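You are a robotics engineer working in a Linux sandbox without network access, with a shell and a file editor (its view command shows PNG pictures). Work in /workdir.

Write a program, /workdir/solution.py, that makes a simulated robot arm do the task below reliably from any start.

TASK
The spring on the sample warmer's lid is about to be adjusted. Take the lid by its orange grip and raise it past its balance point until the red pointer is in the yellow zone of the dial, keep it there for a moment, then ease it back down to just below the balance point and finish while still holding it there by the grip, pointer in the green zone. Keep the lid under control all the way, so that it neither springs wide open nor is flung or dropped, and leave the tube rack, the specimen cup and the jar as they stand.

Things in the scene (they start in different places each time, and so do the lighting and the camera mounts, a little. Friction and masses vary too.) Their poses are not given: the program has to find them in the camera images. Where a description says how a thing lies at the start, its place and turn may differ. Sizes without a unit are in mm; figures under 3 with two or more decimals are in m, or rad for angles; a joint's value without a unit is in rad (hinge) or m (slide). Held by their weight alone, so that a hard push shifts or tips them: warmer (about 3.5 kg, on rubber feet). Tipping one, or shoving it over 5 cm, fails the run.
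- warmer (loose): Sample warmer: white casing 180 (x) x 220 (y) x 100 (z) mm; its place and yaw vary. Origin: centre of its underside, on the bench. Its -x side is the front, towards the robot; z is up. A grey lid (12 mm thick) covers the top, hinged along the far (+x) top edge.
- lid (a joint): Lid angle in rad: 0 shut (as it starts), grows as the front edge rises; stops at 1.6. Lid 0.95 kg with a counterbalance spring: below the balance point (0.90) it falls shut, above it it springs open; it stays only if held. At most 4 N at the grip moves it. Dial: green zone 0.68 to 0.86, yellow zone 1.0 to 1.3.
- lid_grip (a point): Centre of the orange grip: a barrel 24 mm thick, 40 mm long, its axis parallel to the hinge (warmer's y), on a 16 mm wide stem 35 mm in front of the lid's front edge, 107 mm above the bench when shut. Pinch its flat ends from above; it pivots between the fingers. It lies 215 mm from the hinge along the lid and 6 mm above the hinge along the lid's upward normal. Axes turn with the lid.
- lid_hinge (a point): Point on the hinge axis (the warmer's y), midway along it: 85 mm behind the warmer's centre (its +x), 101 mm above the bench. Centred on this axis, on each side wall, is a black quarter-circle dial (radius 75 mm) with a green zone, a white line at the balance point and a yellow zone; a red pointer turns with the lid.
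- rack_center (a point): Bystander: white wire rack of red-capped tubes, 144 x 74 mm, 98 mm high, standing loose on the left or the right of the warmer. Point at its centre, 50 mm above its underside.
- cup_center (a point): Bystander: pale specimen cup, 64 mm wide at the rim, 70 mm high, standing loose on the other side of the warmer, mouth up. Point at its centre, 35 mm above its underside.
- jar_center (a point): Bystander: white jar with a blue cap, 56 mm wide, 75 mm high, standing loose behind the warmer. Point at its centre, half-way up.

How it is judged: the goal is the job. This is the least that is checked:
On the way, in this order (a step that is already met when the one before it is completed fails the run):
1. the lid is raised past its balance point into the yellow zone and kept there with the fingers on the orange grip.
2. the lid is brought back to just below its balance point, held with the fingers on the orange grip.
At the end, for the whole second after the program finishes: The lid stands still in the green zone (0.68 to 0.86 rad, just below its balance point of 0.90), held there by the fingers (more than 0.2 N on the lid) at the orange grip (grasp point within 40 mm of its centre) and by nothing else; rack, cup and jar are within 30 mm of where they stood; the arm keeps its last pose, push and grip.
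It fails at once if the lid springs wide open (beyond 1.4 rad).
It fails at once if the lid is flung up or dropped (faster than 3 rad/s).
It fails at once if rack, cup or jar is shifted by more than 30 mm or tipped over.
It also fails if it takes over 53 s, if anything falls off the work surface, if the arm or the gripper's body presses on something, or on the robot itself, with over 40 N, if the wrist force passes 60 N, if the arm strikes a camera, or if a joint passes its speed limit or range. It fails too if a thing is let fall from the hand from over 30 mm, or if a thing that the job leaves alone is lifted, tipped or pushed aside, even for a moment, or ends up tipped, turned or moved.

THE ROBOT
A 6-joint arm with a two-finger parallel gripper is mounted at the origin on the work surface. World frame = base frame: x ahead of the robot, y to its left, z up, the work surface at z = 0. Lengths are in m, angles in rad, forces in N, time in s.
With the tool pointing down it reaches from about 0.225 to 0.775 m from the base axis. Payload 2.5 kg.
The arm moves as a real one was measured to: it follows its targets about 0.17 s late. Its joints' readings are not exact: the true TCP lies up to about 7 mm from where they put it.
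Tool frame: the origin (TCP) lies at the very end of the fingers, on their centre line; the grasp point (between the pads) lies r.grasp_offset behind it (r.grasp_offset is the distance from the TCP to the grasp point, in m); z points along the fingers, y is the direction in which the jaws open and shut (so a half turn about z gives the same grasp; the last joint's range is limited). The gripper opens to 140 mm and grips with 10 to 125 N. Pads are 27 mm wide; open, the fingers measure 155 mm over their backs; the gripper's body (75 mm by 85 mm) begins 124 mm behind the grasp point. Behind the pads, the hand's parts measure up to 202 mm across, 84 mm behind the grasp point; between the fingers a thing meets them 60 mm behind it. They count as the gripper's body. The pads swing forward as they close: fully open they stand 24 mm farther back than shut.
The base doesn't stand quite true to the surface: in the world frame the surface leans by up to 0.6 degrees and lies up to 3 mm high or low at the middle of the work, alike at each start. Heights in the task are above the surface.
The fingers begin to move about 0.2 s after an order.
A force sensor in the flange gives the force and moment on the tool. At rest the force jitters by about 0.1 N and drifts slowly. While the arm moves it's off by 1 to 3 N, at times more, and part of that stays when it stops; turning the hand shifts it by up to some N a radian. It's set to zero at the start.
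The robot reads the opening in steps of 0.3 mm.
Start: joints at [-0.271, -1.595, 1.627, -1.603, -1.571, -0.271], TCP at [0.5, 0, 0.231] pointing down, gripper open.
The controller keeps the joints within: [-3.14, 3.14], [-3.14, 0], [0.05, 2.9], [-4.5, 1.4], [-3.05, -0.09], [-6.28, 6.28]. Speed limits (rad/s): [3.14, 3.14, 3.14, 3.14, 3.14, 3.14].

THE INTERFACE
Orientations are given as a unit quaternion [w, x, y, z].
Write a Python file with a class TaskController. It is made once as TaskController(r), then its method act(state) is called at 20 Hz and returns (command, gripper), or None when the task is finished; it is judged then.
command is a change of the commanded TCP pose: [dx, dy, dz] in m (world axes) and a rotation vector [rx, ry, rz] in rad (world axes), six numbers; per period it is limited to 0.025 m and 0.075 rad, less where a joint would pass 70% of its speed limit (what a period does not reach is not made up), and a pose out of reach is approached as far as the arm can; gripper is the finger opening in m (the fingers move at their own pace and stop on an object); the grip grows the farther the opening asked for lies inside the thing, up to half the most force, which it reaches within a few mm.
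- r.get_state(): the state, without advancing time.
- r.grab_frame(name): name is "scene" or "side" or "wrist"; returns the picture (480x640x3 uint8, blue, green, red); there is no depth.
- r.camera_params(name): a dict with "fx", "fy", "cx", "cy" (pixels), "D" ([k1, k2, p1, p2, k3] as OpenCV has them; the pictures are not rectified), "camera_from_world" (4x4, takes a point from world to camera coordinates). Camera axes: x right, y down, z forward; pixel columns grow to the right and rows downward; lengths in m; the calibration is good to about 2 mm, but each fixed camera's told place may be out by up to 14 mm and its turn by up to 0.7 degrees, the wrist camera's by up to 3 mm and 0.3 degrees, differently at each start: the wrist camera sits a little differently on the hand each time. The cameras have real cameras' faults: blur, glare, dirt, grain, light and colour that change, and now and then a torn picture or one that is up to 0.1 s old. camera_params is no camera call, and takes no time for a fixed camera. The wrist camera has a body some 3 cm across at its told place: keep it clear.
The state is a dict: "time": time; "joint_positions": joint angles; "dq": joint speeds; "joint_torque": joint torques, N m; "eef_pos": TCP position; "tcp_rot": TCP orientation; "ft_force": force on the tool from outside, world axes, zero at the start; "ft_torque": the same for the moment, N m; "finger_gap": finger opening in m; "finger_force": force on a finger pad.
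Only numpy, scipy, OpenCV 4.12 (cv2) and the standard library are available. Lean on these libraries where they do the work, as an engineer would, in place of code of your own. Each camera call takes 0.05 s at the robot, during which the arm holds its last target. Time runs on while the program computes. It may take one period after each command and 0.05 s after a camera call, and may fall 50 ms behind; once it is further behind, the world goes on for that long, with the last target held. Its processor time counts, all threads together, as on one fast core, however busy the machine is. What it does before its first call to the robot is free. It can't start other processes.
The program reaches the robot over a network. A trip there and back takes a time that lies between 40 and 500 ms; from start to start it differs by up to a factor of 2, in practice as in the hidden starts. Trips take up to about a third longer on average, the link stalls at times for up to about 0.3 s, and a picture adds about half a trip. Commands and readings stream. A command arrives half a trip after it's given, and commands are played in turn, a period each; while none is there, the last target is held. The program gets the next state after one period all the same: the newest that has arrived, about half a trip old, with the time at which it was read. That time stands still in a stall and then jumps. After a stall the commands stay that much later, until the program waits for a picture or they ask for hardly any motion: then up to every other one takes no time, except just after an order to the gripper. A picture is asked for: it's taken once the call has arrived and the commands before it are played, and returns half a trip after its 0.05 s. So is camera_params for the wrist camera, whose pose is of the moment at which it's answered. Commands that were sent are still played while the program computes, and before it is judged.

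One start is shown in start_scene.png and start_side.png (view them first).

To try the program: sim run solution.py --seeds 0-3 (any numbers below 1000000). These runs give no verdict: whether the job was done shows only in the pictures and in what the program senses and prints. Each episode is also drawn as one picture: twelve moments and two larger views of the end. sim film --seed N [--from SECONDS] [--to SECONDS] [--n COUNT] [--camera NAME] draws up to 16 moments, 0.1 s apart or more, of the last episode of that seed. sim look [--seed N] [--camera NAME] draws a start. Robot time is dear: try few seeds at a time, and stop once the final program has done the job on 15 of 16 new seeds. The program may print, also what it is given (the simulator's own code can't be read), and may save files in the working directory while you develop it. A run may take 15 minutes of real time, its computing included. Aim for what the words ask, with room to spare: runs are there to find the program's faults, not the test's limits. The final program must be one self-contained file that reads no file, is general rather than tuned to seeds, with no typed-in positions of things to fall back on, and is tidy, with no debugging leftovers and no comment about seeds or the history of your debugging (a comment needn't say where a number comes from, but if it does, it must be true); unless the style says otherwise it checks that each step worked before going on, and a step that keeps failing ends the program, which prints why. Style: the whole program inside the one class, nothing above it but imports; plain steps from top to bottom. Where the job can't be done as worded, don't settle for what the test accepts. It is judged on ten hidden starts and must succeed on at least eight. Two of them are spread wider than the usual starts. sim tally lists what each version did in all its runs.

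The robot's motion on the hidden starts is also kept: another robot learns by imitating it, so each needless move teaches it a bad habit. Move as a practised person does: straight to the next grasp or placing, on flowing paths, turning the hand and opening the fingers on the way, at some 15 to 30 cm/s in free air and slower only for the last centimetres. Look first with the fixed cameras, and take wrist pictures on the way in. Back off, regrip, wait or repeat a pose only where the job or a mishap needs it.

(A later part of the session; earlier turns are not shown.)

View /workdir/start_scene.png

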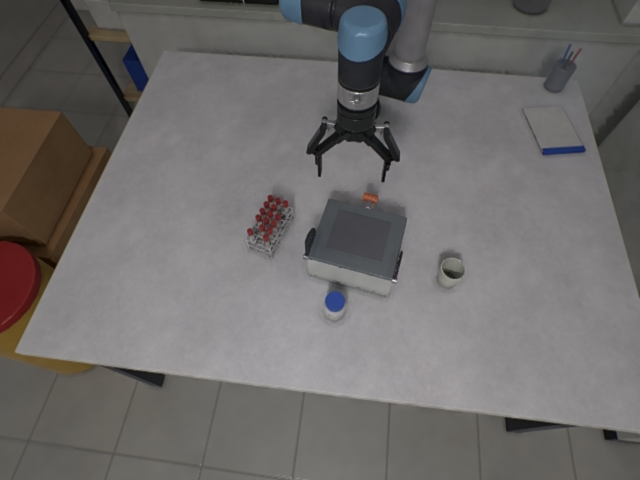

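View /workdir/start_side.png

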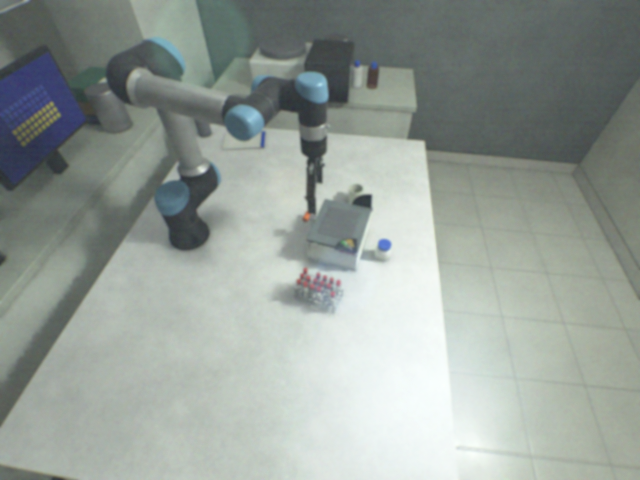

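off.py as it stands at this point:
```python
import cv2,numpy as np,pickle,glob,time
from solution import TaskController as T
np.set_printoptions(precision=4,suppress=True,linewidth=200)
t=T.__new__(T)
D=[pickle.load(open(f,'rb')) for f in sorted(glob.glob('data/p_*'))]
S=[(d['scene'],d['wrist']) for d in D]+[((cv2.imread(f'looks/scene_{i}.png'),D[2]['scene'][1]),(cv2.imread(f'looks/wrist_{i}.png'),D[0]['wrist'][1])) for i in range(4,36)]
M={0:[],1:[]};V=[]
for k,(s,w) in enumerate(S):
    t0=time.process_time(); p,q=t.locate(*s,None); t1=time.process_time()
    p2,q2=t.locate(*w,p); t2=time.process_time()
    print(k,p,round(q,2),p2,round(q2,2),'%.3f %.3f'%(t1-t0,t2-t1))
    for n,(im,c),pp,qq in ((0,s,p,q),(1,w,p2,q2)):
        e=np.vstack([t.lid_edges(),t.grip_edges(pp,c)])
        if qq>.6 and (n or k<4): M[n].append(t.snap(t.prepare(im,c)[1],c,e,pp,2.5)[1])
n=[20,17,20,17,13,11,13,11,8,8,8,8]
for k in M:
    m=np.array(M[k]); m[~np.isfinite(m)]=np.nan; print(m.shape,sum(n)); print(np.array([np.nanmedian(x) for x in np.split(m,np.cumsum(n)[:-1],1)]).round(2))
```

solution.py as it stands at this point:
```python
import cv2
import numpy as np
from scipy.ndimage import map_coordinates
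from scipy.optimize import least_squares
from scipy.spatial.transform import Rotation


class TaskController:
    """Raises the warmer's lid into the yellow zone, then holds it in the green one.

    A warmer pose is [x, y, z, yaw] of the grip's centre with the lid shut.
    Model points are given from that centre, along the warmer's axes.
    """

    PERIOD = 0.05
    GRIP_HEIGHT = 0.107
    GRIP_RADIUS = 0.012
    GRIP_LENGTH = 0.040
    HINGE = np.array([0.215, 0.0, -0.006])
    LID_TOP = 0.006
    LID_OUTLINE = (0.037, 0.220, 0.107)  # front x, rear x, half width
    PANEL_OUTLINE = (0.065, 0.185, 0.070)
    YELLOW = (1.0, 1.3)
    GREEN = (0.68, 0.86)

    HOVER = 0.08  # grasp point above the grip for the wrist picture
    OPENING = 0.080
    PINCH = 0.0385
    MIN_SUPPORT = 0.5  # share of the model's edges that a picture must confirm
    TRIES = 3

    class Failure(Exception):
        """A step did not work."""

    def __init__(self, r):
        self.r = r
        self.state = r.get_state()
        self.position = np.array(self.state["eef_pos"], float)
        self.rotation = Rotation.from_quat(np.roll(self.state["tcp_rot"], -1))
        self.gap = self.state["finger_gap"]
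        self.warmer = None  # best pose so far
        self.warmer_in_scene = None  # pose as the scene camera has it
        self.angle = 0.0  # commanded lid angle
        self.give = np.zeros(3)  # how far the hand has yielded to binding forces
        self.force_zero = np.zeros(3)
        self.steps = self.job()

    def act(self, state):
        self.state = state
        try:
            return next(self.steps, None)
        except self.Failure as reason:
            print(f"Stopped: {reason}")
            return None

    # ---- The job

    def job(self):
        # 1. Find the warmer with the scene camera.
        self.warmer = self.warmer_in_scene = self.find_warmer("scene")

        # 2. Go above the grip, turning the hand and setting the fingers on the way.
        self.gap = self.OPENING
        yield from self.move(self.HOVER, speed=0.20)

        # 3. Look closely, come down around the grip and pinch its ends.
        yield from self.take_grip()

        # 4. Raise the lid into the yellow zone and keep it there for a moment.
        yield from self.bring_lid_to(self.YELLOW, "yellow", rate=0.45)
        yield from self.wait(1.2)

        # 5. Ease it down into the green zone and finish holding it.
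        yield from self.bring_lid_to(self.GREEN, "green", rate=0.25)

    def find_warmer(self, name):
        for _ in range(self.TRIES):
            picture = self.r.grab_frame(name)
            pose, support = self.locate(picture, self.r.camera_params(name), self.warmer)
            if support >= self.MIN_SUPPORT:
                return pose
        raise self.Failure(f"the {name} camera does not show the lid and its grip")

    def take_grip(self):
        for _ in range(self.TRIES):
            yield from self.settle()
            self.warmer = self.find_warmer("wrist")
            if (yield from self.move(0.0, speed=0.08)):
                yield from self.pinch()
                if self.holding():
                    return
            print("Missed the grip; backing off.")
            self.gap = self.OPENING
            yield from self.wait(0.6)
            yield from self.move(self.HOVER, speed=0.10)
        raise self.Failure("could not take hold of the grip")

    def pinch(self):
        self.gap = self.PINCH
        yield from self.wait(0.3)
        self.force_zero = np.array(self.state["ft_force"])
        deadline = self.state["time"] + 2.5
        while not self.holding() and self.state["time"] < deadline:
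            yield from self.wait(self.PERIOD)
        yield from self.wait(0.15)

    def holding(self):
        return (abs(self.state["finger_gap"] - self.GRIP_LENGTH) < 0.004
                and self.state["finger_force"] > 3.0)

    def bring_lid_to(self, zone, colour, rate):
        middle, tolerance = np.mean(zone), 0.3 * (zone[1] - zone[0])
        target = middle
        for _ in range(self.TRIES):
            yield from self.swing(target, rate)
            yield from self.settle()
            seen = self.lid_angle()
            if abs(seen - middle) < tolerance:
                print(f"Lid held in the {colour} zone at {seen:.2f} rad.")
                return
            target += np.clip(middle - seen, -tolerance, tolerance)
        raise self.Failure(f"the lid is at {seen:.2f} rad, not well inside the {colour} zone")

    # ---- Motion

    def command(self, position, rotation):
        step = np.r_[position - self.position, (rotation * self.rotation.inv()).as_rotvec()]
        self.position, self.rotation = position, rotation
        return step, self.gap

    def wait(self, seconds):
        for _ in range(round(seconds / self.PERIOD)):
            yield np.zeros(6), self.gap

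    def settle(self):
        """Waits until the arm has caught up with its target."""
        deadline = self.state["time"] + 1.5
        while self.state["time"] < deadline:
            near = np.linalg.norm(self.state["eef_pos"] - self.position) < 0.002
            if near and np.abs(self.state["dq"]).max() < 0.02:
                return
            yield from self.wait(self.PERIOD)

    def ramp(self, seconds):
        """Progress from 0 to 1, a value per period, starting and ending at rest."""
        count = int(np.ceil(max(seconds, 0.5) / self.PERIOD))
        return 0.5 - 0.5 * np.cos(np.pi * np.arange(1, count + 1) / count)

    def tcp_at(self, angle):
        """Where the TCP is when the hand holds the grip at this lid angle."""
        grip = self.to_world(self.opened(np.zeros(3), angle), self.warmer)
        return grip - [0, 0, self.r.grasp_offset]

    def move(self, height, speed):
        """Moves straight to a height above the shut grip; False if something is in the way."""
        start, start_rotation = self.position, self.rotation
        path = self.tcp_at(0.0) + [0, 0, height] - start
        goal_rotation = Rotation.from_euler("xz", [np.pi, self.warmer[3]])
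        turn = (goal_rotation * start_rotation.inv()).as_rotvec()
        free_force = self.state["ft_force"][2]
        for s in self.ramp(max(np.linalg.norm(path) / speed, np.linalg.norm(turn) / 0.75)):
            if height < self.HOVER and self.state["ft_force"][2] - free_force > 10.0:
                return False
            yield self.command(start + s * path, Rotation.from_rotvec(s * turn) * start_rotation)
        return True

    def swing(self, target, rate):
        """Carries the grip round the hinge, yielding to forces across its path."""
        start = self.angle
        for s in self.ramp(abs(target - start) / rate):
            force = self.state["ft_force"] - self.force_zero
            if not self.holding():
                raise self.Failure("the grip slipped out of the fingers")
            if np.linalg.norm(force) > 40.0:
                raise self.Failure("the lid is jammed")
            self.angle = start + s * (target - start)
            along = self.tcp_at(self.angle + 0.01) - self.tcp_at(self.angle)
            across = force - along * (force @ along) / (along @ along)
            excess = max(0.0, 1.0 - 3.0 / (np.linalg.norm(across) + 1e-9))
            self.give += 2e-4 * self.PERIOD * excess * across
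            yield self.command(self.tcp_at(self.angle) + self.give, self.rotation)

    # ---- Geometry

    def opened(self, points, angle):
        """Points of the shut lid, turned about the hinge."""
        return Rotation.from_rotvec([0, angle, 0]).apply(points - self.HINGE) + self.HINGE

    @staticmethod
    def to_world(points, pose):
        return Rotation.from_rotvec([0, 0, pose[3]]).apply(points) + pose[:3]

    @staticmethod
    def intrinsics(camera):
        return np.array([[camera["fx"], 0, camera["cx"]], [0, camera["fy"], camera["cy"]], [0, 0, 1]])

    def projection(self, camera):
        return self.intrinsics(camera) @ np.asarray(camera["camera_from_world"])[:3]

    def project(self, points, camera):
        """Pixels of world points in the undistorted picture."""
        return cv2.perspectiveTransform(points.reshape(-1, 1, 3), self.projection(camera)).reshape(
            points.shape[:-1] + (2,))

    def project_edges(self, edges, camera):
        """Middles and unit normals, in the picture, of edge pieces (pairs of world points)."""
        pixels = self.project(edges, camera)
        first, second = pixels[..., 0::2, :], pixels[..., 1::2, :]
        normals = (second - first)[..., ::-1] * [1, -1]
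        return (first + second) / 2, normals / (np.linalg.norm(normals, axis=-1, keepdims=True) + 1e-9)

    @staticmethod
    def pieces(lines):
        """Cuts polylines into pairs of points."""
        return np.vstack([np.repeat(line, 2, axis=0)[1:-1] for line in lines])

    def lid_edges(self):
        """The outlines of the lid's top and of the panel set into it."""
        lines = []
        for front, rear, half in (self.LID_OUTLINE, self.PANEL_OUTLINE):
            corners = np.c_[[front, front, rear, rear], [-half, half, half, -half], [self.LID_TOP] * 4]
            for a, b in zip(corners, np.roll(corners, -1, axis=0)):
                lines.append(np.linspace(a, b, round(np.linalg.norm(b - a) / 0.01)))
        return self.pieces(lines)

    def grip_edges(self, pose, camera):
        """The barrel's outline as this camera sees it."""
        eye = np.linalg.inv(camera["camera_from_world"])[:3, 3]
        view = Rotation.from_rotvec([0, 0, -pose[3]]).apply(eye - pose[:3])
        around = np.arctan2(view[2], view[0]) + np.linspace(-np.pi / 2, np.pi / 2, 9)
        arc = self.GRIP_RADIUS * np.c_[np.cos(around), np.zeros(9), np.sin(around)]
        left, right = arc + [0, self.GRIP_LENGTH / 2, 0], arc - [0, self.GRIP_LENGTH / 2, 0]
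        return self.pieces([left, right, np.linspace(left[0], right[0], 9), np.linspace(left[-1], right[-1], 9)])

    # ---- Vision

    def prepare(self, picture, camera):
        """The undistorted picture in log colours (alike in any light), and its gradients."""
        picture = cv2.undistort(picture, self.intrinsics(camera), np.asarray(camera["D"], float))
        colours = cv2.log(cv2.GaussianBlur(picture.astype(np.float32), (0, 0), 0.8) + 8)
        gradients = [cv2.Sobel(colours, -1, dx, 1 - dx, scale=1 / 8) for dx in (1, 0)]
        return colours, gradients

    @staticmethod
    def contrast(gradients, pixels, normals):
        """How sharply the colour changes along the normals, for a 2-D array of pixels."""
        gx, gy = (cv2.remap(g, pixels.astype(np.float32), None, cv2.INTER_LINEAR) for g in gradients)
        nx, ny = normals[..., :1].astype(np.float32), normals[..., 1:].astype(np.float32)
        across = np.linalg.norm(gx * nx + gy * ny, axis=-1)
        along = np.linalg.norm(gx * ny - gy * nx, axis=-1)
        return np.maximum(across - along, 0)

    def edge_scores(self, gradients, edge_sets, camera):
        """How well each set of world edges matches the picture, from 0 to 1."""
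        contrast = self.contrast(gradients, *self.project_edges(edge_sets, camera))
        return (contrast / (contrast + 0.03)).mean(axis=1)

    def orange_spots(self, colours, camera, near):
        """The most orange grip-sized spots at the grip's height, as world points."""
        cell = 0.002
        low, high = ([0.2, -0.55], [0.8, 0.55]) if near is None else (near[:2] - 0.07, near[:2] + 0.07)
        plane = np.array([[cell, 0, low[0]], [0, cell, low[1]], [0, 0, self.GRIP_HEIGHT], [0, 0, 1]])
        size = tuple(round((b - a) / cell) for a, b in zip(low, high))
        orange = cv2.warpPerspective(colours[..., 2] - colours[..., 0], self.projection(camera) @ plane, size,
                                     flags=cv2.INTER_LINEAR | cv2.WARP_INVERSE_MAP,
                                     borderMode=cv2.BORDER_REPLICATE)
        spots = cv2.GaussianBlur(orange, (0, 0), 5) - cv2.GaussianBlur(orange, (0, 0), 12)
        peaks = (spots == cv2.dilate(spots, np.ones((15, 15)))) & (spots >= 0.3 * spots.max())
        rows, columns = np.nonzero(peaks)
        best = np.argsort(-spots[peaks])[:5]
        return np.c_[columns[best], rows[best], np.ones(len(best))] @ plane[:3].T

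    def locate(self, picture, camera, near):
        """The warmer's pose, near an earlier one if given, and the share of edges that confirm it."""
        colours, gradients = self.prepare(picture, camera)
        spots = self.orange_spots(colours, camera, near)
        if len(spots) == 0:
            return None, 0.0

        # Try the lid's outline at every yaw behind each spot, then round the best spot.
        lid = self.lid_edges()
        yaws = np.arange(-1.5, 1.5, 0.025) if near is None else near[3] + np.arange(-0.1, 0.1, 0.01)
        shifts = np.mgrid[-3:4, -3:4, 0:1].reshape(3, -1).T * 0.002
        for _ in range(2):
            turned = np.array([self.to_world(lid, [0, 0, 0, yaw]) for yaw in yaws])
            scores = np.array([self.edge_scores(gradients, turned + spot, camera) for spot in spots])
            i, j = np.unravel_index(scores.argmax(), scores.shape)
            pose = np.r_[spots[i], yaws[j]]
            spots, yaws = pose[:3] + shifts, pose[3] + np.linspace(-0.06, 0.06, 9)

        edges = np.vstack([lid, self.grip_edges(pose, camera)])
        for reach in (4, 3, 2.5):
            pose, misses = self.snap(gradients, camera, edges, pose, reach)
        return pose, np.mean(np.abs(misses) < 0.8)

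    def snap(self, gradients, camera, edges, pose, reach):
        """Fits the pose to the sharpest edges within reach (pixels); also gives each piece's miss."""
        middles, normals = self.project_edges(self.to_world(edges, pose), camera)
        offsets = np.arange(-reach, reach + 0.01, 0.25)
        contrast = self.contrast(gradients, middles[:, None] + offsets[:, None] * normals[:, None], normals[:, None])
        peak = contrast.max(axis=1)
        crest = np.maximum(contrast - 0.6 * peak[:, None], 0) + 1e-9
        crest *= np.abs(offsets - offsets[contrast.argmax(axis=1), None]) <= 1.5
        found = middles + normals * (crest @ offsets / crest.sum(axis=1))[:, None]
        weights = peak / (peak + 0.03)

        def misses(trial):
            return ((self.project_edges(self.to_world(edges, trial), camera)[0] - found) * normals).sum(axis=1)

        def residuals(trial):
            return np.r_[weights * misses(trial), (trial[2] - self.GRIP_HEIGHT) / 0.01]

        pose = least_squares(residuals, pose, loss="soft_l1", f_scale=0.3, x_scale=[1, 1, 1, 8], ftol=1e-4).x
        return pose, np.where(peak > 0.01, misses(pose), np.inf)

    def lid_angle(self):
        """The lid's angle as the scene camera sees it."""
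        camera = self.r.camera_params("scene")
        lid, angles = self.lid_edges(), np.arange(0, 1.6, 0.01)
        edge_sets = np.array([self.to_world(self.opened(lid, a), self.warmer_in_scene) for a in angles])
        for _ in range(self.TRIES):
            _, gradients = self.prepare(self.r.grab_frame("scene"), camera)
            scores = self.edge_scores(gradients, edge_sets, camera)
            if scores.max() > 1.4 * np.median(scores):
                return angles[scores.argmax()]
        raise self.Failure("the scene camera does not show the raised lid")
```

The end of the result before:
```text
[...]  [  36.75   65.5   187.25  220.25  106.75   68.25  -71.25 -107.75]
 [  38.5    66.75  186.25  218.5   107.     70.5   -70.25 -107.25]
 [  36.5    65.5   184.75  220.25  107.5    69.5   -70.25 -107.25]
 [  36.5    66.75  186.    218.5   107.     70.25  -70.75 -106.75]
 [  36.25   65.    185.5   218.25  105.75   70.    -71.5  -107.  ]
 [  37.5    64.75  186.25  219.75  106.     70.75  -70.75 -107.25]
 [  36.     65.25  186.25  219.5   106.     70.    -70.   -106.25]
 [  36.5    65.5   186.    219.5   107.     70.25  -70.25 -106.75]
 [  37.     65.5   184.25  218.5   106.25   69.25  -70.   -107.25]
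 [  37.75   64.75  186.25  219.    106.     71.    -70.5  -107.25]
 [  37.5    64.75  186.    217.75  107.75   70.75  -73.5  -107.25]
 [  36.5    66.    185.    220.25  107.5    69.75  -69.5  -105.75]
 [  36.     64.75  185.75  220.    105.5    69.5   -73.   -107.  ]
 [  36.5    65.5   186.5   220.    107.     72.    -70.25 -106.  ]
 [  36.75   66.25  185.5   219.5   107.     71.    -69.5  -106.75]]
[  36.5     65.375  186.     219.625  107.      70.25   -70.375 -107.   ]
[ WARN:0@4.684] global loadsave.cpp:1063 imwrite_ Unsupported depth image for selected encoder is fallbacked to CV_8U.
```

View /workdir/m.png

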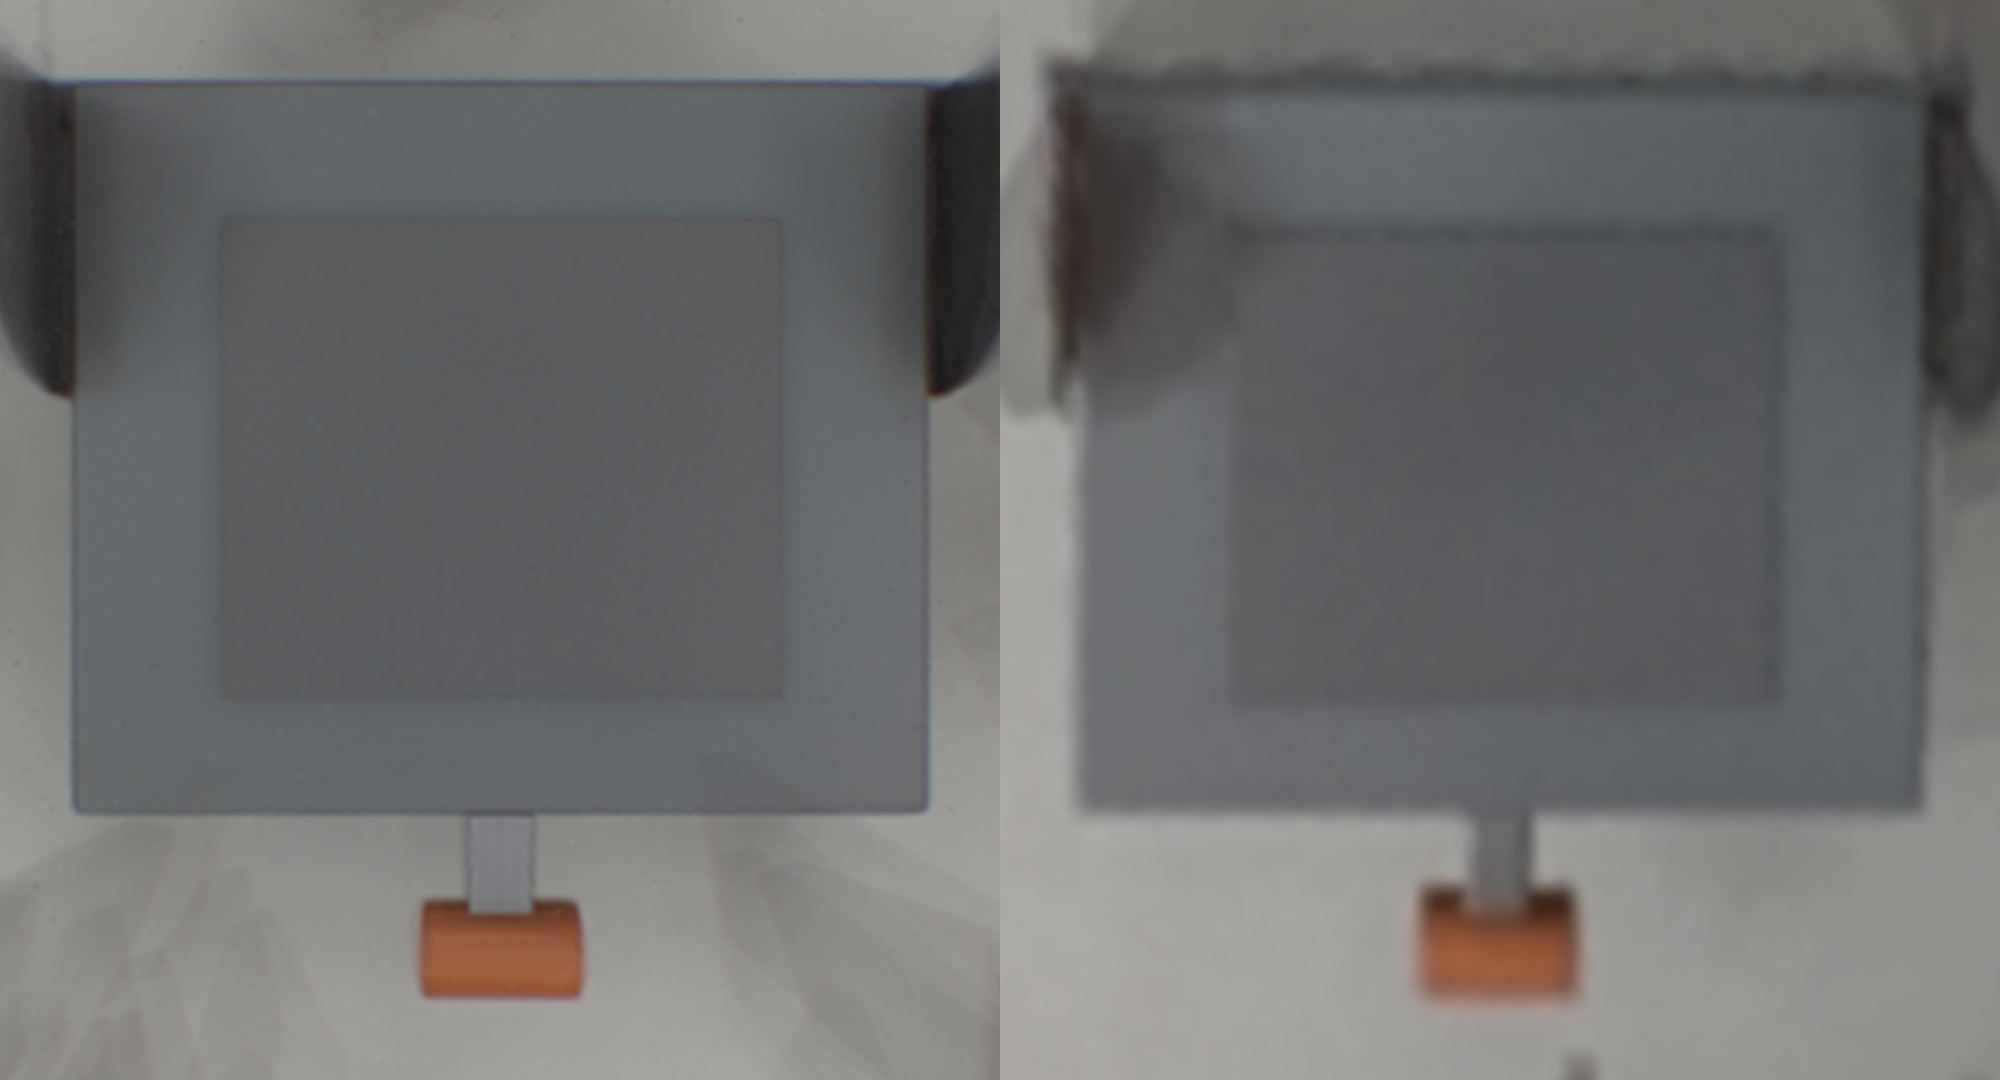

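```bash
cd /workdir; python3 - <<'E'
s=open('solution.py').read()
s=s.replace("from scipy.ndimage import map_coordinates\n","")
a=s.index("    def lid_edges"); b=s.index("    def grip_edges")
s=s[:a]+'''    def rectangle(self, front, rear, half):
        """Edge pieces of a rectangle on the lid's top."""
        corners = np.c_[[front, front, rear, rear], [-half, half, half, -half], [self.LID_TOP] * 4]
        return self.pieces([np.linspace(a, b, round(np.linalg.norm(b - a) / 0.01))
                            for a, b in zip(corners, np.roll(corners, -1, axis=0))])

    def lid_edges(self):
        """The outlines of the lid's top and of the panel set into it."""
        return np.vstack([self.rectangle(*self.LID_OUTLINE), self.rectangle(*self.PANEL_OUTLINE)])

'''+s[b:]
s=s.replace('''        edges = np.vstack([lid, self.grip_edges(pose, camera)])
''','''        # Fit the sharp edges. Only a close look can tell the height from the lid's size.
        edges = np.vstack([self.rectangle(*self.LID_OUTLINE), self.grip_edges(pose, camera)])
        height_play = 0.0001 if near is None else 0.01
''').replace("edges, pose, reach)","edges, pose, reach, height_play)").replace("GRIP_HEIGHT) / 0.01]","GRIP_HEIGHT) / height_play]").replace("< 0.8)","< 1.2)")
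open('solution.py','w').write(s)
s=open('off.py').read(); open('off.py','w').write(s[:s.index("    for n,(im")])
E
python3 off.py
cat > dbg_tail.py <<'E'

import pickle, time
Base = TaskController
class Proxy:
    def __init__(s, r, log): s._r=r; s.log=log; s.grasp_offset=r.grasp_offset
    def get_state(s): return s._r.get_state()
    def camera_params(s,n):
        c=s._r.camera_params(n); s.log['cams'].append((n,c)); return c
    def grab_frame(s,n):
        f=s._r.grab_frame(n); s.log['pics'].append((n,f,s._r.get_state()['time'])); return f
class TaskController(Base):
    def __init__(s,r):
        np.set_printoptions(precision=4,suppress=True)
        s.log=dict(cams=[],pics=[],st=[],fits=[]); s.raw=r; super().__init__(Proxy(r,s.log))
    def locate(s,p,c,n):
        o=super().locate(p,c,n); print('fit',*o); s.log['fits'].append(o); return o
    def act(s,st):
        o=super().act(st); s.log['st'].append((st,s.position.copy(),s.angle,s.give.copy(),s.gap))
        if o is None:
            s.log['end']={n:(s.raw.grab_frame(n),s.raw.camera_params(n)) for n in ('scene','side','wrist')}
            f='data/r_%d.pkl'%time.time_ns(); pickle.dump(s.log,open(f,'wb')); print(f,'give',s.give,'F',st['ft_force'],st['finger_force'])
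        return o
E
cat solution.py dbg_tail.py > dbg.py; sim run dbg.py --seeds 0-1; python3 -c "import matplotlib"
```

```text
0 [ 0.4644  0.0269  0.107  -0.1964] 0.9 [ 0.4565  0.0243  0.1079 -0.2154] 0.92 0.051 0.030
1 [ 0.4286 -0.0528  0.107   0.0434] 0.77 [ 0.4232 -0.0688  0.1078  0.0186] 0.91 0.046 0.030
2 [ 0.4242 -0.0687  0.107  -0.0372] 0.81 [ 0.4364 -0.0727  0.1079 -0.0407] 0.81 0.044 0.028
3 [ 0.4837 -0.0139  0.107   0.2679] 0.75 [ 0.4692 -0.0139  0.1081  0.2595] 0.82 0.044 0.027
4 [ 0.4351  0.0095  0.107  -0.1508] 0.83 [ 0.4349  0.0225  0.1052 -0.1715] 0.82 0.043 0.029
5 [0.4827 0.0229 0.107  0.0757] 0.76 [0.5066 0.0093 0.1067 0.0672] 0.83 0.043 0.027
6 [ 0.4661 -0.0027  0.107   0.0836] 0.86 [0.4748 0.005  0.11   0.0392] 0.82 0.042 0.027
7 [ 0.3945  0.1934  0.107  -0.5896] 0.48 [ 0.4322  0.1634  0.1081 -0.6172] 0.77 0.044 0.026
8 [ 0.4331  0.0795  0.107  -0.2361] 0.75 [ 0.4252  0.0597  0.1089 -0.2443] 0.85 0.040 0.027
9 [ 0.3776 -0.2107  0.107   0.3998] 0.64 [ 0.3983 -0.2053  0.111   0.3844] 0.68 0.047 0.032
10 [ 0.3948  0.0379  0.107  -0.2674] 0.46 [ 0.4357  0.0377  0.1071 -0.2734] 0.75 0.045 0.025
11 [ 0.4357  0.0582  0.107  -0.7583] 0.75 [ 0.4336  0.051   0.1062 -0.7426] 0.79 0.042 0.028
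12 [0.3992 0.2094 0.107  0.0012] 0.85 [0.4039 0.1622 0.1123 0.0451] 0.5 0.042 0.032
13 [0.4579 0.1082 0.107  0.3853] 0.68 [0.4623 0.1058 0.1092 0.3417] 0.71 0.044 0.030
14 [ 0.4359  0.0209  0.107  -0.0585] 0.66 [ 0.4697  0.0149  0.1069 -0.0647] 0.87 0.044 0.029
15 [ 0.4199  0.2013  0.107  -0.1527] 0.55 [ 0.4495  0.2021  0.1121 -0.1875] 0.72 0.045 0.031
16 [ 0.4431 -0.05    0.107  -0.3207] 0.76 [ 0.4624 -0.0593  0.1082 -0.3487] 0.78 0.044 0.031
17 [ 0.4181 -0.1056  0.107  -0.0099] 0.78 [ 0.4138 -0.0965  0.1114 -0.0804] 0.64 0.042 0.028
18 [ 0.4352  0.1054  0.107  -0.1836] 0.81 [ 0.4421  0.0875  0.1109 -0.1862] 0.83 0.042 0.029
19 [ 0.3855  0.208   0.107  -0.107 ] 0.79 [ 0.4013  0.2117  0.112  -0.1481] 0.46 0.044 0.030
20 [ 0.4272 -0.0128  0.107   0.1606] 0.83 [ 0.4551 -0.0022  0.1096  0.0945] 0.77 0.044 0.030
21 [ 0.4454  0.085   0.107  -0.1738] 0.62 [ 0.4823  0.0973  0.1076 -0.2751] 0.9 0.045 0.028
22 [ 0.4393 -0.0712  0.107  -0.3888] 0.85 [ 0.446  -0.0987  0.1057 -0.3681] 0.68 0.046 0.030
23 [ 0.4495  0.0376  0.107  -0.4642] 0.62 [ 0.4287  0.0084  0.1089 -0.4139] 0.88 0.047 0.028
24 [ 0.4137 -0.1293  0.107   0.0142] 0.75 [ 0.4386 -0.133   0.107  -0.0023] 0.71 0.042 0.031
25 [ 0.4215 -0.1887  0.107  -0.1732] 0.68 [ 0.4281 -0.2157  0.1055 -0.1019] 0.89 0.046 0.027
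26 [ 0.4213 -0.0288  0.107   0.5244] 0.75 [ 0.4259 -0.0522  0.1067  0.4865] 0.85 0.049 0.028
27 [0.463  0.018  0.107  0.0111] 0.81 [ 0.4544 -0.0088  0.1057  0.0534] 0.84 0.043 0.030
28 [ 0.4351  0.1424  0.107  -0.601 ] 0.5 [ 0.4318  0.1473  0.1066 -0.594 ] 0.69 0.045 0.032
29 [ 0.4271  0.0997  0.107  -0.4952] 0.8 [ 0.4219  0.0689  0.1095 -0.4748] 0.82 0.042 0.029
30 [ 0.4286 -0.0715  0.107  -0.1342] 0.79 [ 0.4198 -0.0703  0.1053 -0.1618] 0.82 0.046 0.030
31 [ 0.4689 -0.1933  0.107  -0.1822] 0.67 [ 0.4587 -0.1994  0.107  -0.2479] 0.77 0.045 0.031
32 [0.4293 0.0355 0.107  0.4259] 0.67 [0.4635 0.0286 0.1089 0.3624] 0.88 0.045 0.029
33 [ 0.4344 -0.0761  0.107   0.0103] 0.8 [ 0.4528 -0.0911  0.1082  0.0016] 0.76 0.038 0.030
34 [ 0.3888  0.1362  0.107  -0.1407] 0.74 [ 0.4244  0.1308  0.1101 -0.1479] 0.55 0.049 0.032
35 [0.4181 0.0301 0.107  0.2969] 0.57 [0.4318 0.0372 0.1076 0.26  ] 0.79 0.041 0.029
seed 0: ran (12.9 s, 0.05 s of it while the program computed)
  peaks (forces smoothed over 0.04 s; joint_speed as a share of its limit): {'wrist_N': 5.85, 'joint_speed': 0.21}
  printed:
    fit [ 0.4242 -0.0687  0.107  -0.0372] 0.8113207547169812
    fit [ 0.4355 -0.0731  0.1064 -0.0417] 0.6792452830188679
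    Lid held in the yellow zone at 1.18 rad.
    Lid held in the green zone at 0.79 rad.
    data/r_1799188133974951904.pkl give [ 0.0001 -0.0012 -0.0001] F [ 1.4799 -0.8473  0.4917] 20.348837971687317
seed 1: ran (12.47 s)
  peaks (forces smoothed over 0.04 s; joint_speed as a share of its limit): {'wrist_N': 9.35, 'joint_speed': 0.26}
  printed:
    fit [ 0.4837 -0.0139  0.107   0.2679] 0.7452830188679245
    fit [ 0.4684 -0.0141  0.1077  0.2591] 0.8301886792452831
    Lid held in the yellow zone at 1.09 rad.
    Lid held in the green zone at 0.76 rad.
    data/r_1799188134597021697.pkl give [ 0.0008 -0.0024  0.0001] F [ 1.3856  1.1574 -2.6338] 20.31054675579071
seed 0 drawn, picture: /workdir/pics/film_6_0.png
seed 1 drawn, picture: /workdir/pics/film_6_1.png
2 run
Traceback (most recent call last):
  File "<string>", line 1, in <module>
    import matplotlib
ModuleNotFoundError: No module named 'matplotlib'
```

View /workdir/pics/film_6_1.png

```bash
cd /workdir; cat > tr.py <<'E'
import pickle,sys,numpy as np
np.set_printoptions(precision=1,suppress=True,linewidth=200,floatmode='fixed')
L=pickle.load(open(sys.argv[1],'rb'))
for st,p,a,g,gap in L['st'][::int(sys.argv[2])]:
    print('%.2f'%st['time'],st['eef_pos']*1e3,(p-st['eef_pos'])*1e3,'a%.2f'%a,'F',st['ft_force'],'T',st['ft_torque'],'gap %.1f ff %.1f'%(st['finger_gap']*1e3,st['finger_force']),g*1e3)
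E
python3 tr.py data/r_1799188134597021697.pkl 3
cat > ov.py <<'E'
import pickle,sys,numpy as np,cv2
from solution import TaskController as T
t=T.__new__(T);rows=[]
for f in sys.argv[1:]:
    L=pickle.load(open(f,'rb')); c=L['cams'][0][1]; p=L['fits'][0][0]; row=[]
    A=np.arange(0,1.6,.01);E=np.array([t.to_world(t.opened(t.lid_edges(),a),p) for a in A])
    for n,im,_ in L['pics']:
        if n!='scene': continue
        s=t.edge_scores(t.prepare(im,c)[1],E,c); print(A[s.argmax()],s.max(),np.median(s))
        u=cv2.undistort(im,t.intrinsics(c),c['D']); m=t.project(E[s.argmax()],c); o=(t.project(E[70],c).mean(0)-[65,70]).astype(int)
        u=cv2.resize(u[o[1]:o[1]+130,o[0]:o[0]+130],None,fx=3,fy=3,interpolation=cv2.INTER_CUBIC)
        for q in m: cv2.circle(u,tuple(((q-o)*3+1).round().astype(int).tolist()),1,(0,255,0),-1)
        row.append(u)
    row=row[:3]+[cv2.resize([i for n,i,_ in L['pics'] if n=='wrist'][0][:390,130:520],(390,390)),cv2.resize(L['end']['wrist'][0][200:330,265:395],(390,390))]
    rows.append(np.hstack(row))
cv2.imwrite('m.png',np.vstack(rows))
E
python3 ov.py data/r_*
```

View /workdir/m.png

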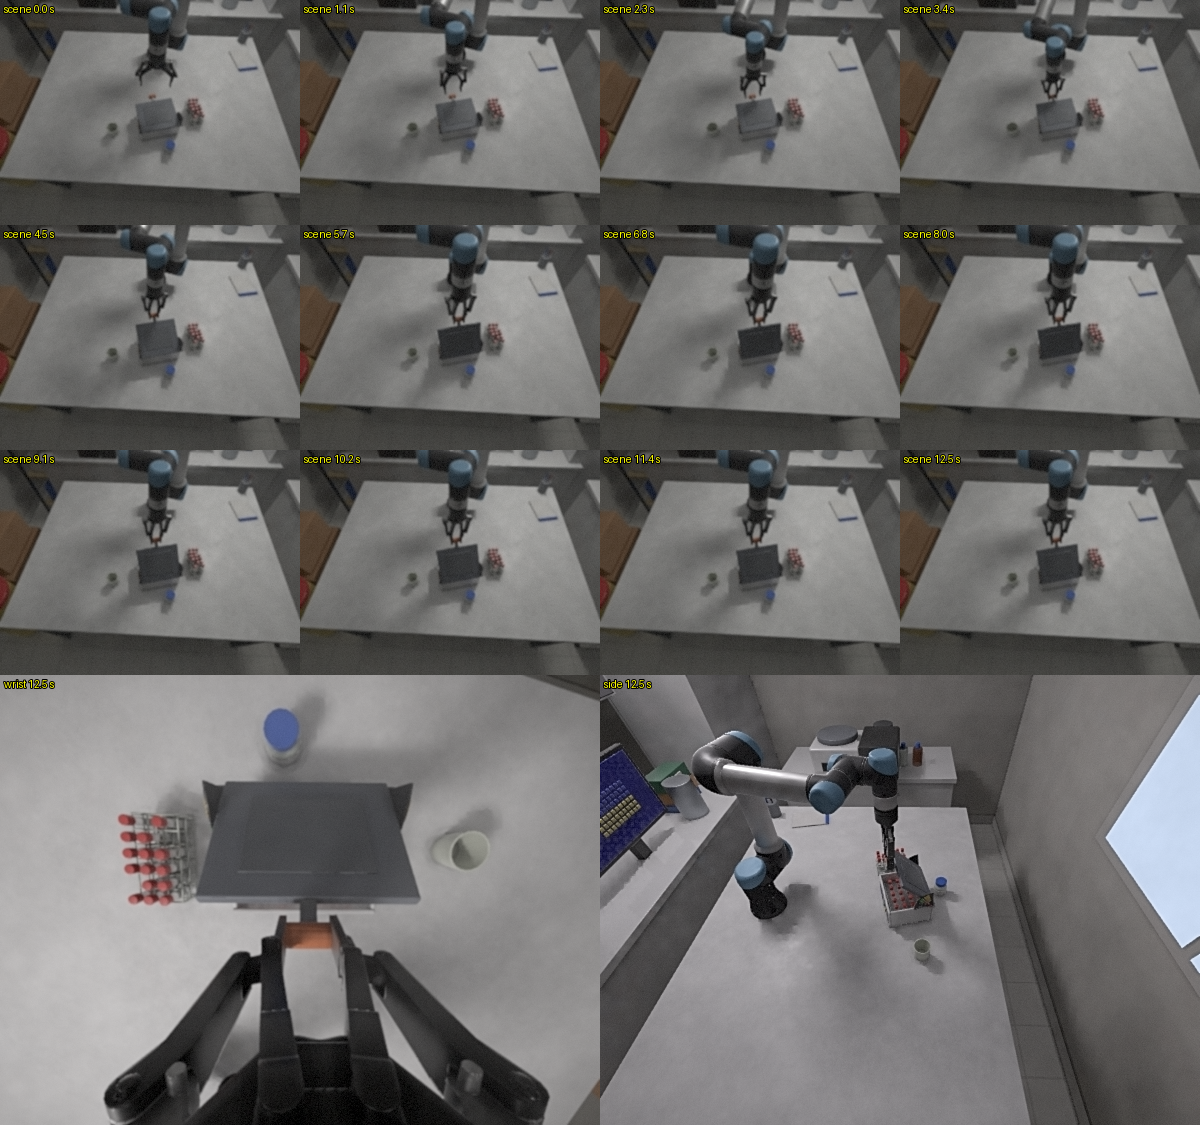

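```text
0.00 [500.0   0.0 231.2] [-0.4 -0.3 -1.5] a0.00 F [0.0 0.0 0.0] T [0.0 0.0 0.0] gap 139.9 ff 0.0 [0.0 0.0 0.0]
0.29 [500.0  -0.0 231.2] [ -5.7  -4.8 -21.7] a0.00 F [ 0.1 -0.1  0.1] T [ 0.0 -0.0 -0.0] gap 139.9 ff 0.0 [0.0 0.0 0.0]
0.44 [499.1  -1.0 227.0] [-12.1 -10.0 -45.8] a0.00 F [0.2 0.5 0.9] T [ 0.0 -0.1 -0.0] gap 137.8 ff 0.0 [0.0 0.0 0.0]
0.58 [494.8  -4.9 209.9] [-11.2  -9.1 -41.7] a0.00 F [1.2 2.1 0.6] T [ 0.0 -0.0  0.0] gap 103.1 ff 0.0 [0.0 0.0 0.0]
0.74 [488.1 -10.4 184.5] [ -4.4  -3.6 -16.3] a0.00 F [ 0.7  1.5 -0.8] T [-0.0  0.0  0.0] gap 80.0 ff 0.0 [0.0 0.0 0.0]
0.89 [484.5 -13.1 171.8] [-0.9 -0.8 -3.6] a0.00 F [ 1.4  1.5 -0.4] T [-0.0 -0.0  0.0] gap 80.0 ff 0.0 [0.0 0.0 0.0]
1.04 [483.8 -13.8 168.9] [-0.2 -0.2 -0.7] a0.00 F [1.1 1.0 0.8] T [-0.0 -0.0  0.0] gap 80.0 ff 0.0 [0.0 0.0 0.0]
1.47 [483.7 -13.9 168.2] [-0.3  0.0 -1.8] a0.00 F [1.8 1.7 1.0] T [-0.0 -0.0  0.0] gap 80.0 ff 0.0 [0.0 0.0 0.0]
1.62 [483.6 -13.9 168.1] [ -2.0  -0.0 -10.5] a0.00 F [1.6 1.5 1.2] T [ 0.0 -0.0  0.0] gap 80.0 ff 0.0 [0.0 0.0 0.0]
1.77 [483.2 -13.9 165.7] [ -4.4  -0.0 -22.7] a0.00 F [1.0 1.7 0.6] T [ 0.0 -0.0  0.0] gap 80.0 ff 0.0 [0.0 0.0 0.0]
1.93 [481.8 -14.0 157.7] [ -6.3  -0.0 -32.1] a0.00 F [2.0 1.5 1.4] T [ 0.0 -0.0  0.0] gap 80.0 ff 0.0 [0.0 0.0 0.0]
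2.08 [479.2 -14.0 144.1] [ -7.0  -0.0 -35.4] a0.00 F [1.9 1.2 0.0] T [ 0.0 -0.0  0.0] gap 80.0 ff 0.0 [0.0 0.0 0.0]
2.23 [476.0 -14.1 127.5] [ -6.3   0.0 -31.7] a0.00 F [2.9 2.6 0.8] T [ 0.0 -0.0  0.0] gap 80.0 ff 0.0 [0.0 0.0 0.0]
2.38 [472.8 -14.1 111.1] [ -4.3   0.0 -21.8] a0.00 F [1.6 2.2 0.5] T [0.0 0.0 0.0] gap 80.0 ff 0.0 [0.0 0.0 0.0]
2.52 [470.2 -14.1  98.2] [-1.8 -0.0 -9.3] a0.00 F [1.2 1.9 0.2] T [ 0.0 -0.0  0.0] gap 80.0 ff 0.0 [0.0 0.0 0.0]
2.67 [468.8 -14.0  91.2] [-0.4 -0.0 -2.3] a0.00 F [ 1.6  1.4 -0.2] T [0.0 0.0 0.0] gap 80.0 ff 0.0 [0.0 0.0 0.0]
2.83 [468.4 -14.1  89.4] [-0.1 -0.0 -0.4] a0.00 F [ 1.4  1.9 -0.2] T [ 0.0 -0.0  0.0] gap 70.0 ff 0.0 [0.0 0.0 0.0]
2.97 [468.6 -14.8  89.3] [-0.2  0.7 -0.3] a0.00 F [-0.6  1.5  3.1] T [-0.5  0.3 -0.4] gap 39.5 ff 17.2 [0.0 0.0 0.0]
3.12 [468.6 -14.7  89.2] [-0.2  0.6 -0.1] a0.00 F [-0.0 -1.9  4.0] T [-1.2  0.2 -0.4] gap 39.2 ff 20.6 [-0.0 -0.0  0.0]
3.27 [468.6 -14.7  89.2] [-0.1  0.6  3.3] a0.02 F [ 0.4 -2.0  3.8] T [-1.2  0.2 -0.4] gap 39.2 ff 20.6 [-0.0 -0.0  0.0]
3.42 [468.5 -14.7  89.6] [ 0.4  0.7 10.2] a0.05 F [ 2.2 -1.7  0.0] T [-1.3 -0.4 -0.4] gap 39.2 ff 20.5 [-0.0 -0.0  0.0]
3.58 [468.6 -14.5  92.7] [ 1.5  0.8 18.0] a0.10 F [ 4.8 -2.4 -3.2] T [-1.2 -0.6 -0.2] gap 39.2 ff 20.5 [ 0.0 -0.1 -0.0]
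3.73 [469.0 -14.4  99.5] [ 3.4  1.3 25.4] a0.17 F [ 4.7 -2.3 -4.3] T [-1.2 -0.6 -0.1] gap 39.2 ff 20.5 [ 0.1 -0.2 -0.0]
3.88 [470.1 -14.2 109.8] [ 6.2  2.0 31.7] a0.25 F [ 3.2 -2.4 -3.9] T [-1.2 -0.4 -0.1] gap 39.2 ff 20.4 [ 0.1 -0.2 -0.0]
4.02 [472.2 -13.8 122.6] [10.1  3.1 37.4] a0.34 F [ 2.3 -2.7 -3.7] T [-1.3 -0.1 -0.1] gap 39.2 ff 20.4 [ 0.2 -0.3 -0.0]
4.17 [475.9 -12.9 138.7] [14.7  4.3 40.7] a0.44 F [ 1.5 -3.2 -3.3] T [-1.4  0.1 -0.1] gap 39.2 ff 20.4 [ 0.2 -0.3 -0.0]
4.32 [481.6 -11.5 156.8] [19.6  5.7 41.9] a0.54 F [ 2.0 -4.0 -2.9] T [-1.5  0.2 -0.1] gap 39.2 ff 20.4 [ 0.2 -0.4 -0.0]
4.47 [490.0  -9.5 176.9] [23.8  6.9 39.9] a0.64 F [ 1.6 -4.8 -2.6] T [-1.7  0.2 -0.1] gap 39.2 ff 20.3 [ 0.3 -0.5 -0.1]
4.62 [500.4  -6.9 196.1] [27.5  8.0 37.1] a0.75 F [ 2.7 -5.5 -2.4] T [-1.9  0.1 -0.1] gap 39.2 ff 20.3 [ 0.3 -0.6 -0.1]
4.78 [512.7  -3.9 214.3] [29.9  8.7 32.9] a0.84 F [ 2.0 -5.5 -1.4] T [-2.1  0.1 -0.1] gap 39.2 ff 20.3 [ 0.4 -0.7 -0.1]
4.92 [525.6  -0.7 230.0] [31.3  9.2 28.7] a0.93 F [ 1.3 -6.4 -2.4] T [-2.3  0.2 -0.1] gap 39.2 ff 20.3 [ 0.4 -0.8 -0.1]
5.08 [540.9   3.1 245.2] [29.3  8.7 22.4] a1.01 F [ 1.0 -7.0 -1.0] T [-2.5  0.2 -0.1] gap 39.2 ff 20.4 [ 0.5 -1.0 -0.1]
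5.22 [555.2   6.6 257.0] [26.3  8.0 17.0] a1.07 F [ 1.7 -6.7  0.1] T [-2.7  0.2 -0.1] gap 39.2 ff 20.5 [ 0.5 -1.2 -0.1]
5.38 [568.5   9.9 266.3] [21.6  6.8 12.1] a1.11 F [ 1.3 -8.0  0.1] T [-2.7  0.2 -0.1] gap 39.2 ff 20.5 [ 0.5 -1.3 -0.1]
5.51 [578.7  12.5 272.4] [16.7  5.4  8.4] a1.14 F [ 1.6 -7.8  1.4] T [-2.8  0.2 -0.1] gap 39.2 ff 20.6 [ 0.6 -1.5 -0.0]
5.67 [588.6  14.9 277.7] [8.6 3.3 3.9] a1.15 F [ 1.8 -6.9  2.0] T [-2.7  0.2 -0.1] gap 39.2 ff 20.6 [ 0.6 -1.7  0.0]
5.83 [594.2  16.3 280.5] [3.0 1.9 1.2] a1.15 F [ 1.4 -7.6  2.7] T [-2.5  0.3 -0.1] gap 39.2 ff 20.7 [ 0.6 -1.7  0.0]
5.97 [596.6  16.8 281.5] [0.6 1.4 0.1] a1.15 F [ 0.1 -6.4  2.6] T [-2.4  0.3 -0.1] gap 39.2 ff 20.6 [ 0.6 -1.7  0.0]
6.32 [597.3  17.0 281.8] [-0.0  1.2 -0.2] a1.15 F [ 0.5 -6.6  1.7] T [-2.4  0.2 -0.1] gap 39.2 ff 20.6 [ 0.6 -1.7  0.0]
6.46 [597.3  17.0 281.8] [-0.1  1.2 -0.2] a1.15 F [ 0.1 -6.3  2.1] T [-2.4  0.2 -0.1] gap 39.2 ff 20.6 [ 0.6 -1.7  0.0]
6.62 [597.3  17.0 281.8] [-0.1  1.2 -0.2] a1.15 F [ 0.5 -6.6  2.1] T [-2.4  0.2 -0.1] gap 39.2 ff 20.6 [ 0.6 -1.7  0.0]
6.76 [597.3  17.0 281.8] [-0.1  1.2 -0.2] a1.15 F [ 0.5 -6.2  2.2] T [-2.4  0.2 -0.1] gap 39.2 ff 20.6 [ 0.6 -1.7  0.0]
6.91 [597.3  17.0 281.8] [-0.1  1.2 -0.2] a1.15 F [ 0.6 -6.6  2.2] T [-2.4  0.2 -0.1] gap 39.2 ff 20.6 [ 0.6 -1.7  0.0]
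7.07 [597.3  17.0 281.8] [-0.1  1.2 -0.2] a1.15 F [ 0.7 -6.2  1.8] T [-2.4  0.2 -0.1] gap 39.2 ff 20.6 [ 0.6 -1.7  0.0]
7.22 [597.3  17.0 281.8] [-0.1  1.2 -0.2] a1.15 F [ 0.7 -5.9  2.2] T [-2.4  0.2 -0.1] gap 39.2 ff 20.6 [ 0.6 -1.7  0.0]
7.36 [597.3  17.0 281.8] [-0.1  1.2 -0.2] a1.15 F [ 0.5 -6.6  2.2] T [-2.4  0.2 -0.1] gap 39.2 ff 20.6 [ 0.6 -1.7  0.0]
7.52 [597.3  17.0 281.8] [-0.8  0.9 -0.5] a1.15 F [ 0.5 -6.5  2.1] T [-2.4  0.2 -0.1] gap 39.2 ff 20.6 [ 0.6 -1.8  0.0]
7.67 [597.3  16.9 281.8] [-4.6 -0.2 -2.1] a1.13 F [ 0.9 -6.5  2.1] T [-2.4  0.2 -0.1] gap 39.2 ff 20.6 [ 0.6 -2.0  0.1]
7.82 [596.3  16.6 281.4] [-10.3  -1.8  -4.9] a1.09 F [ 2.0 -6.1  2.7] T [-2.3 -0.2 -0.1] gap 39.2 ff 20.6 [ 0.7 -2.1  0.1]
7.97 [593.1  15.7 279.9] [-15.7  -3.3  -8.0] a1.04 F [ 6.0 -4.9  0.7] T [-2.0 -1.3 -0.2] gap 39.2 ff 20.4 [ 0.7 -2.2  0.1]
8.11 [587.4  14.2 277.1] [-19.9  -4.6 -11.2] a0.99 F [ 5.6 -3.0  0.0] T [-1.5 -1.5 -0.2] gap 39.2 ff 20.4 [ 0.7 -2.3  0.1]
8.26 [579.1  12.1 272.7] [-21.6  -5.1 -13.6] a0.93 F [ 4.4 -2.3 -0.5] T [-1.0 -1.4 -0.2] gap 39.2 ff 20.3 [ 0.8 -2.4  0.1]
8.42 [569.1   9.6 266.7] [-20.7  -5.0 -14.6] a0.88 F [ 4.8 -0.1 -0.4] T [-0.7 -1.3 -0.2] gap 39.2 ff 20.3 [ 0.8 -2.4  0.1]
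8.57 [559.3   7.1 260.0] [-18.4  -4.6 -14.5] a0.83 F [ 4.1  0.5 -0.9] T [-0.3 -1.1 -0.2] gap 39.2 ff 20.3 [ 0.8 -2.4  0.1]
8.72 [550.1   4.8 253.1] [-14.7  -3.7 -12.6] a0.79 F [ 3.6  1.8 -1.2] T [-0.0 -1.1 -0.2] gap 39.2 ff 20.3 [ 0.8 -2.4  0.1]
8.87 [542.4   2.9 246.7] [-10.0  -2.6  -9.1] a0.77 F [ 3.1  2.1 -0.5] T [ 0.1 -1.1 -0.2] gap 39.2 ff 20.3 [ 0.8 -2.4  0.1]
9.02 [536.8   1.4 241.5] [-4.9 -1.3 -4.5] a0.77 F [ 4.2  1.9 -1.6] T [ 0.3 -1.1 -0.3] gap 39.2 ff 20.3 [ 0.8 -2.4  0.1]
9.17 [533.5   0.6 238.4] [-1.7 -0.5 -1.4] a0.77 F [ 3.7  2.1 -1.1] T [ 0.4 -1.1 -0.3] gap 39.2 ff 20.3 [ 0.8 -2.4  0.1]
9.32 [532.4   0.3 237.3] [-0.4 -0.2 -0.1] a0.77 F [ 3.6  3.6 -1.0] T [ 0.4 -1.1 -0.2] gap 39.2 ff 20.3 [ 0.8 -2.4  0.1]
9.66 [532.1   0.3 237.0] [2.5 0.6 2.7] a0.79 F [ 3.3  3.0 -0.4] T [ 0.4 -1.0 -0.2] gap 39.2 ff 20.3 [ 0.8 -2.4  0.1]
9.81 [532.5   0.5 237.5] [5.8 1.4 5.8] a0.81 F [ 2.8  2.9 -0.8] T [ 0.5 -0.8 -0.2] gap 39.2 ff 20.3 [ 0.8 -2.4  0.1]
9.96 [534.6   1.0 239.6] [5.5 1.3 5.3] a0.82 F [ 1.8  1.7 -2.8] T [ 0.4 -0.2 -0.2] gap 39.2 ff 20.3 [ 0.8 -2.4  0.1]
10.09 [537.2   1.7 242.1] [2.9 0.6 2.8] a0.82 F [ 1.7  1.5 -2.6] T [ 0.3  0.4 -0.1] gap 39.2 ff 20.3 [ 0.8 -2.4  0.1]
10.26 [539.3   2.2 244.1] [0.7 0.1 0.8] a0.82 F [ 1.5  1.3 -2.5] T [ 0.2  0.4 -0.2] gap 39.2 ff 20.3 [ 0.8 -2.4  0.1]
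0.02 0.71376926 0.40390682
1.18 0.68035233 0.35349467
0.84 0.7113248 0.39529783
0.79 0.6988584 0.43775907
0.04 0.65545213 0.32309353
1.09 0.61228037 0.364833
0.7000000000000001 0.6461904 0.34448415
0.76 0.6482426 0.35867602
```

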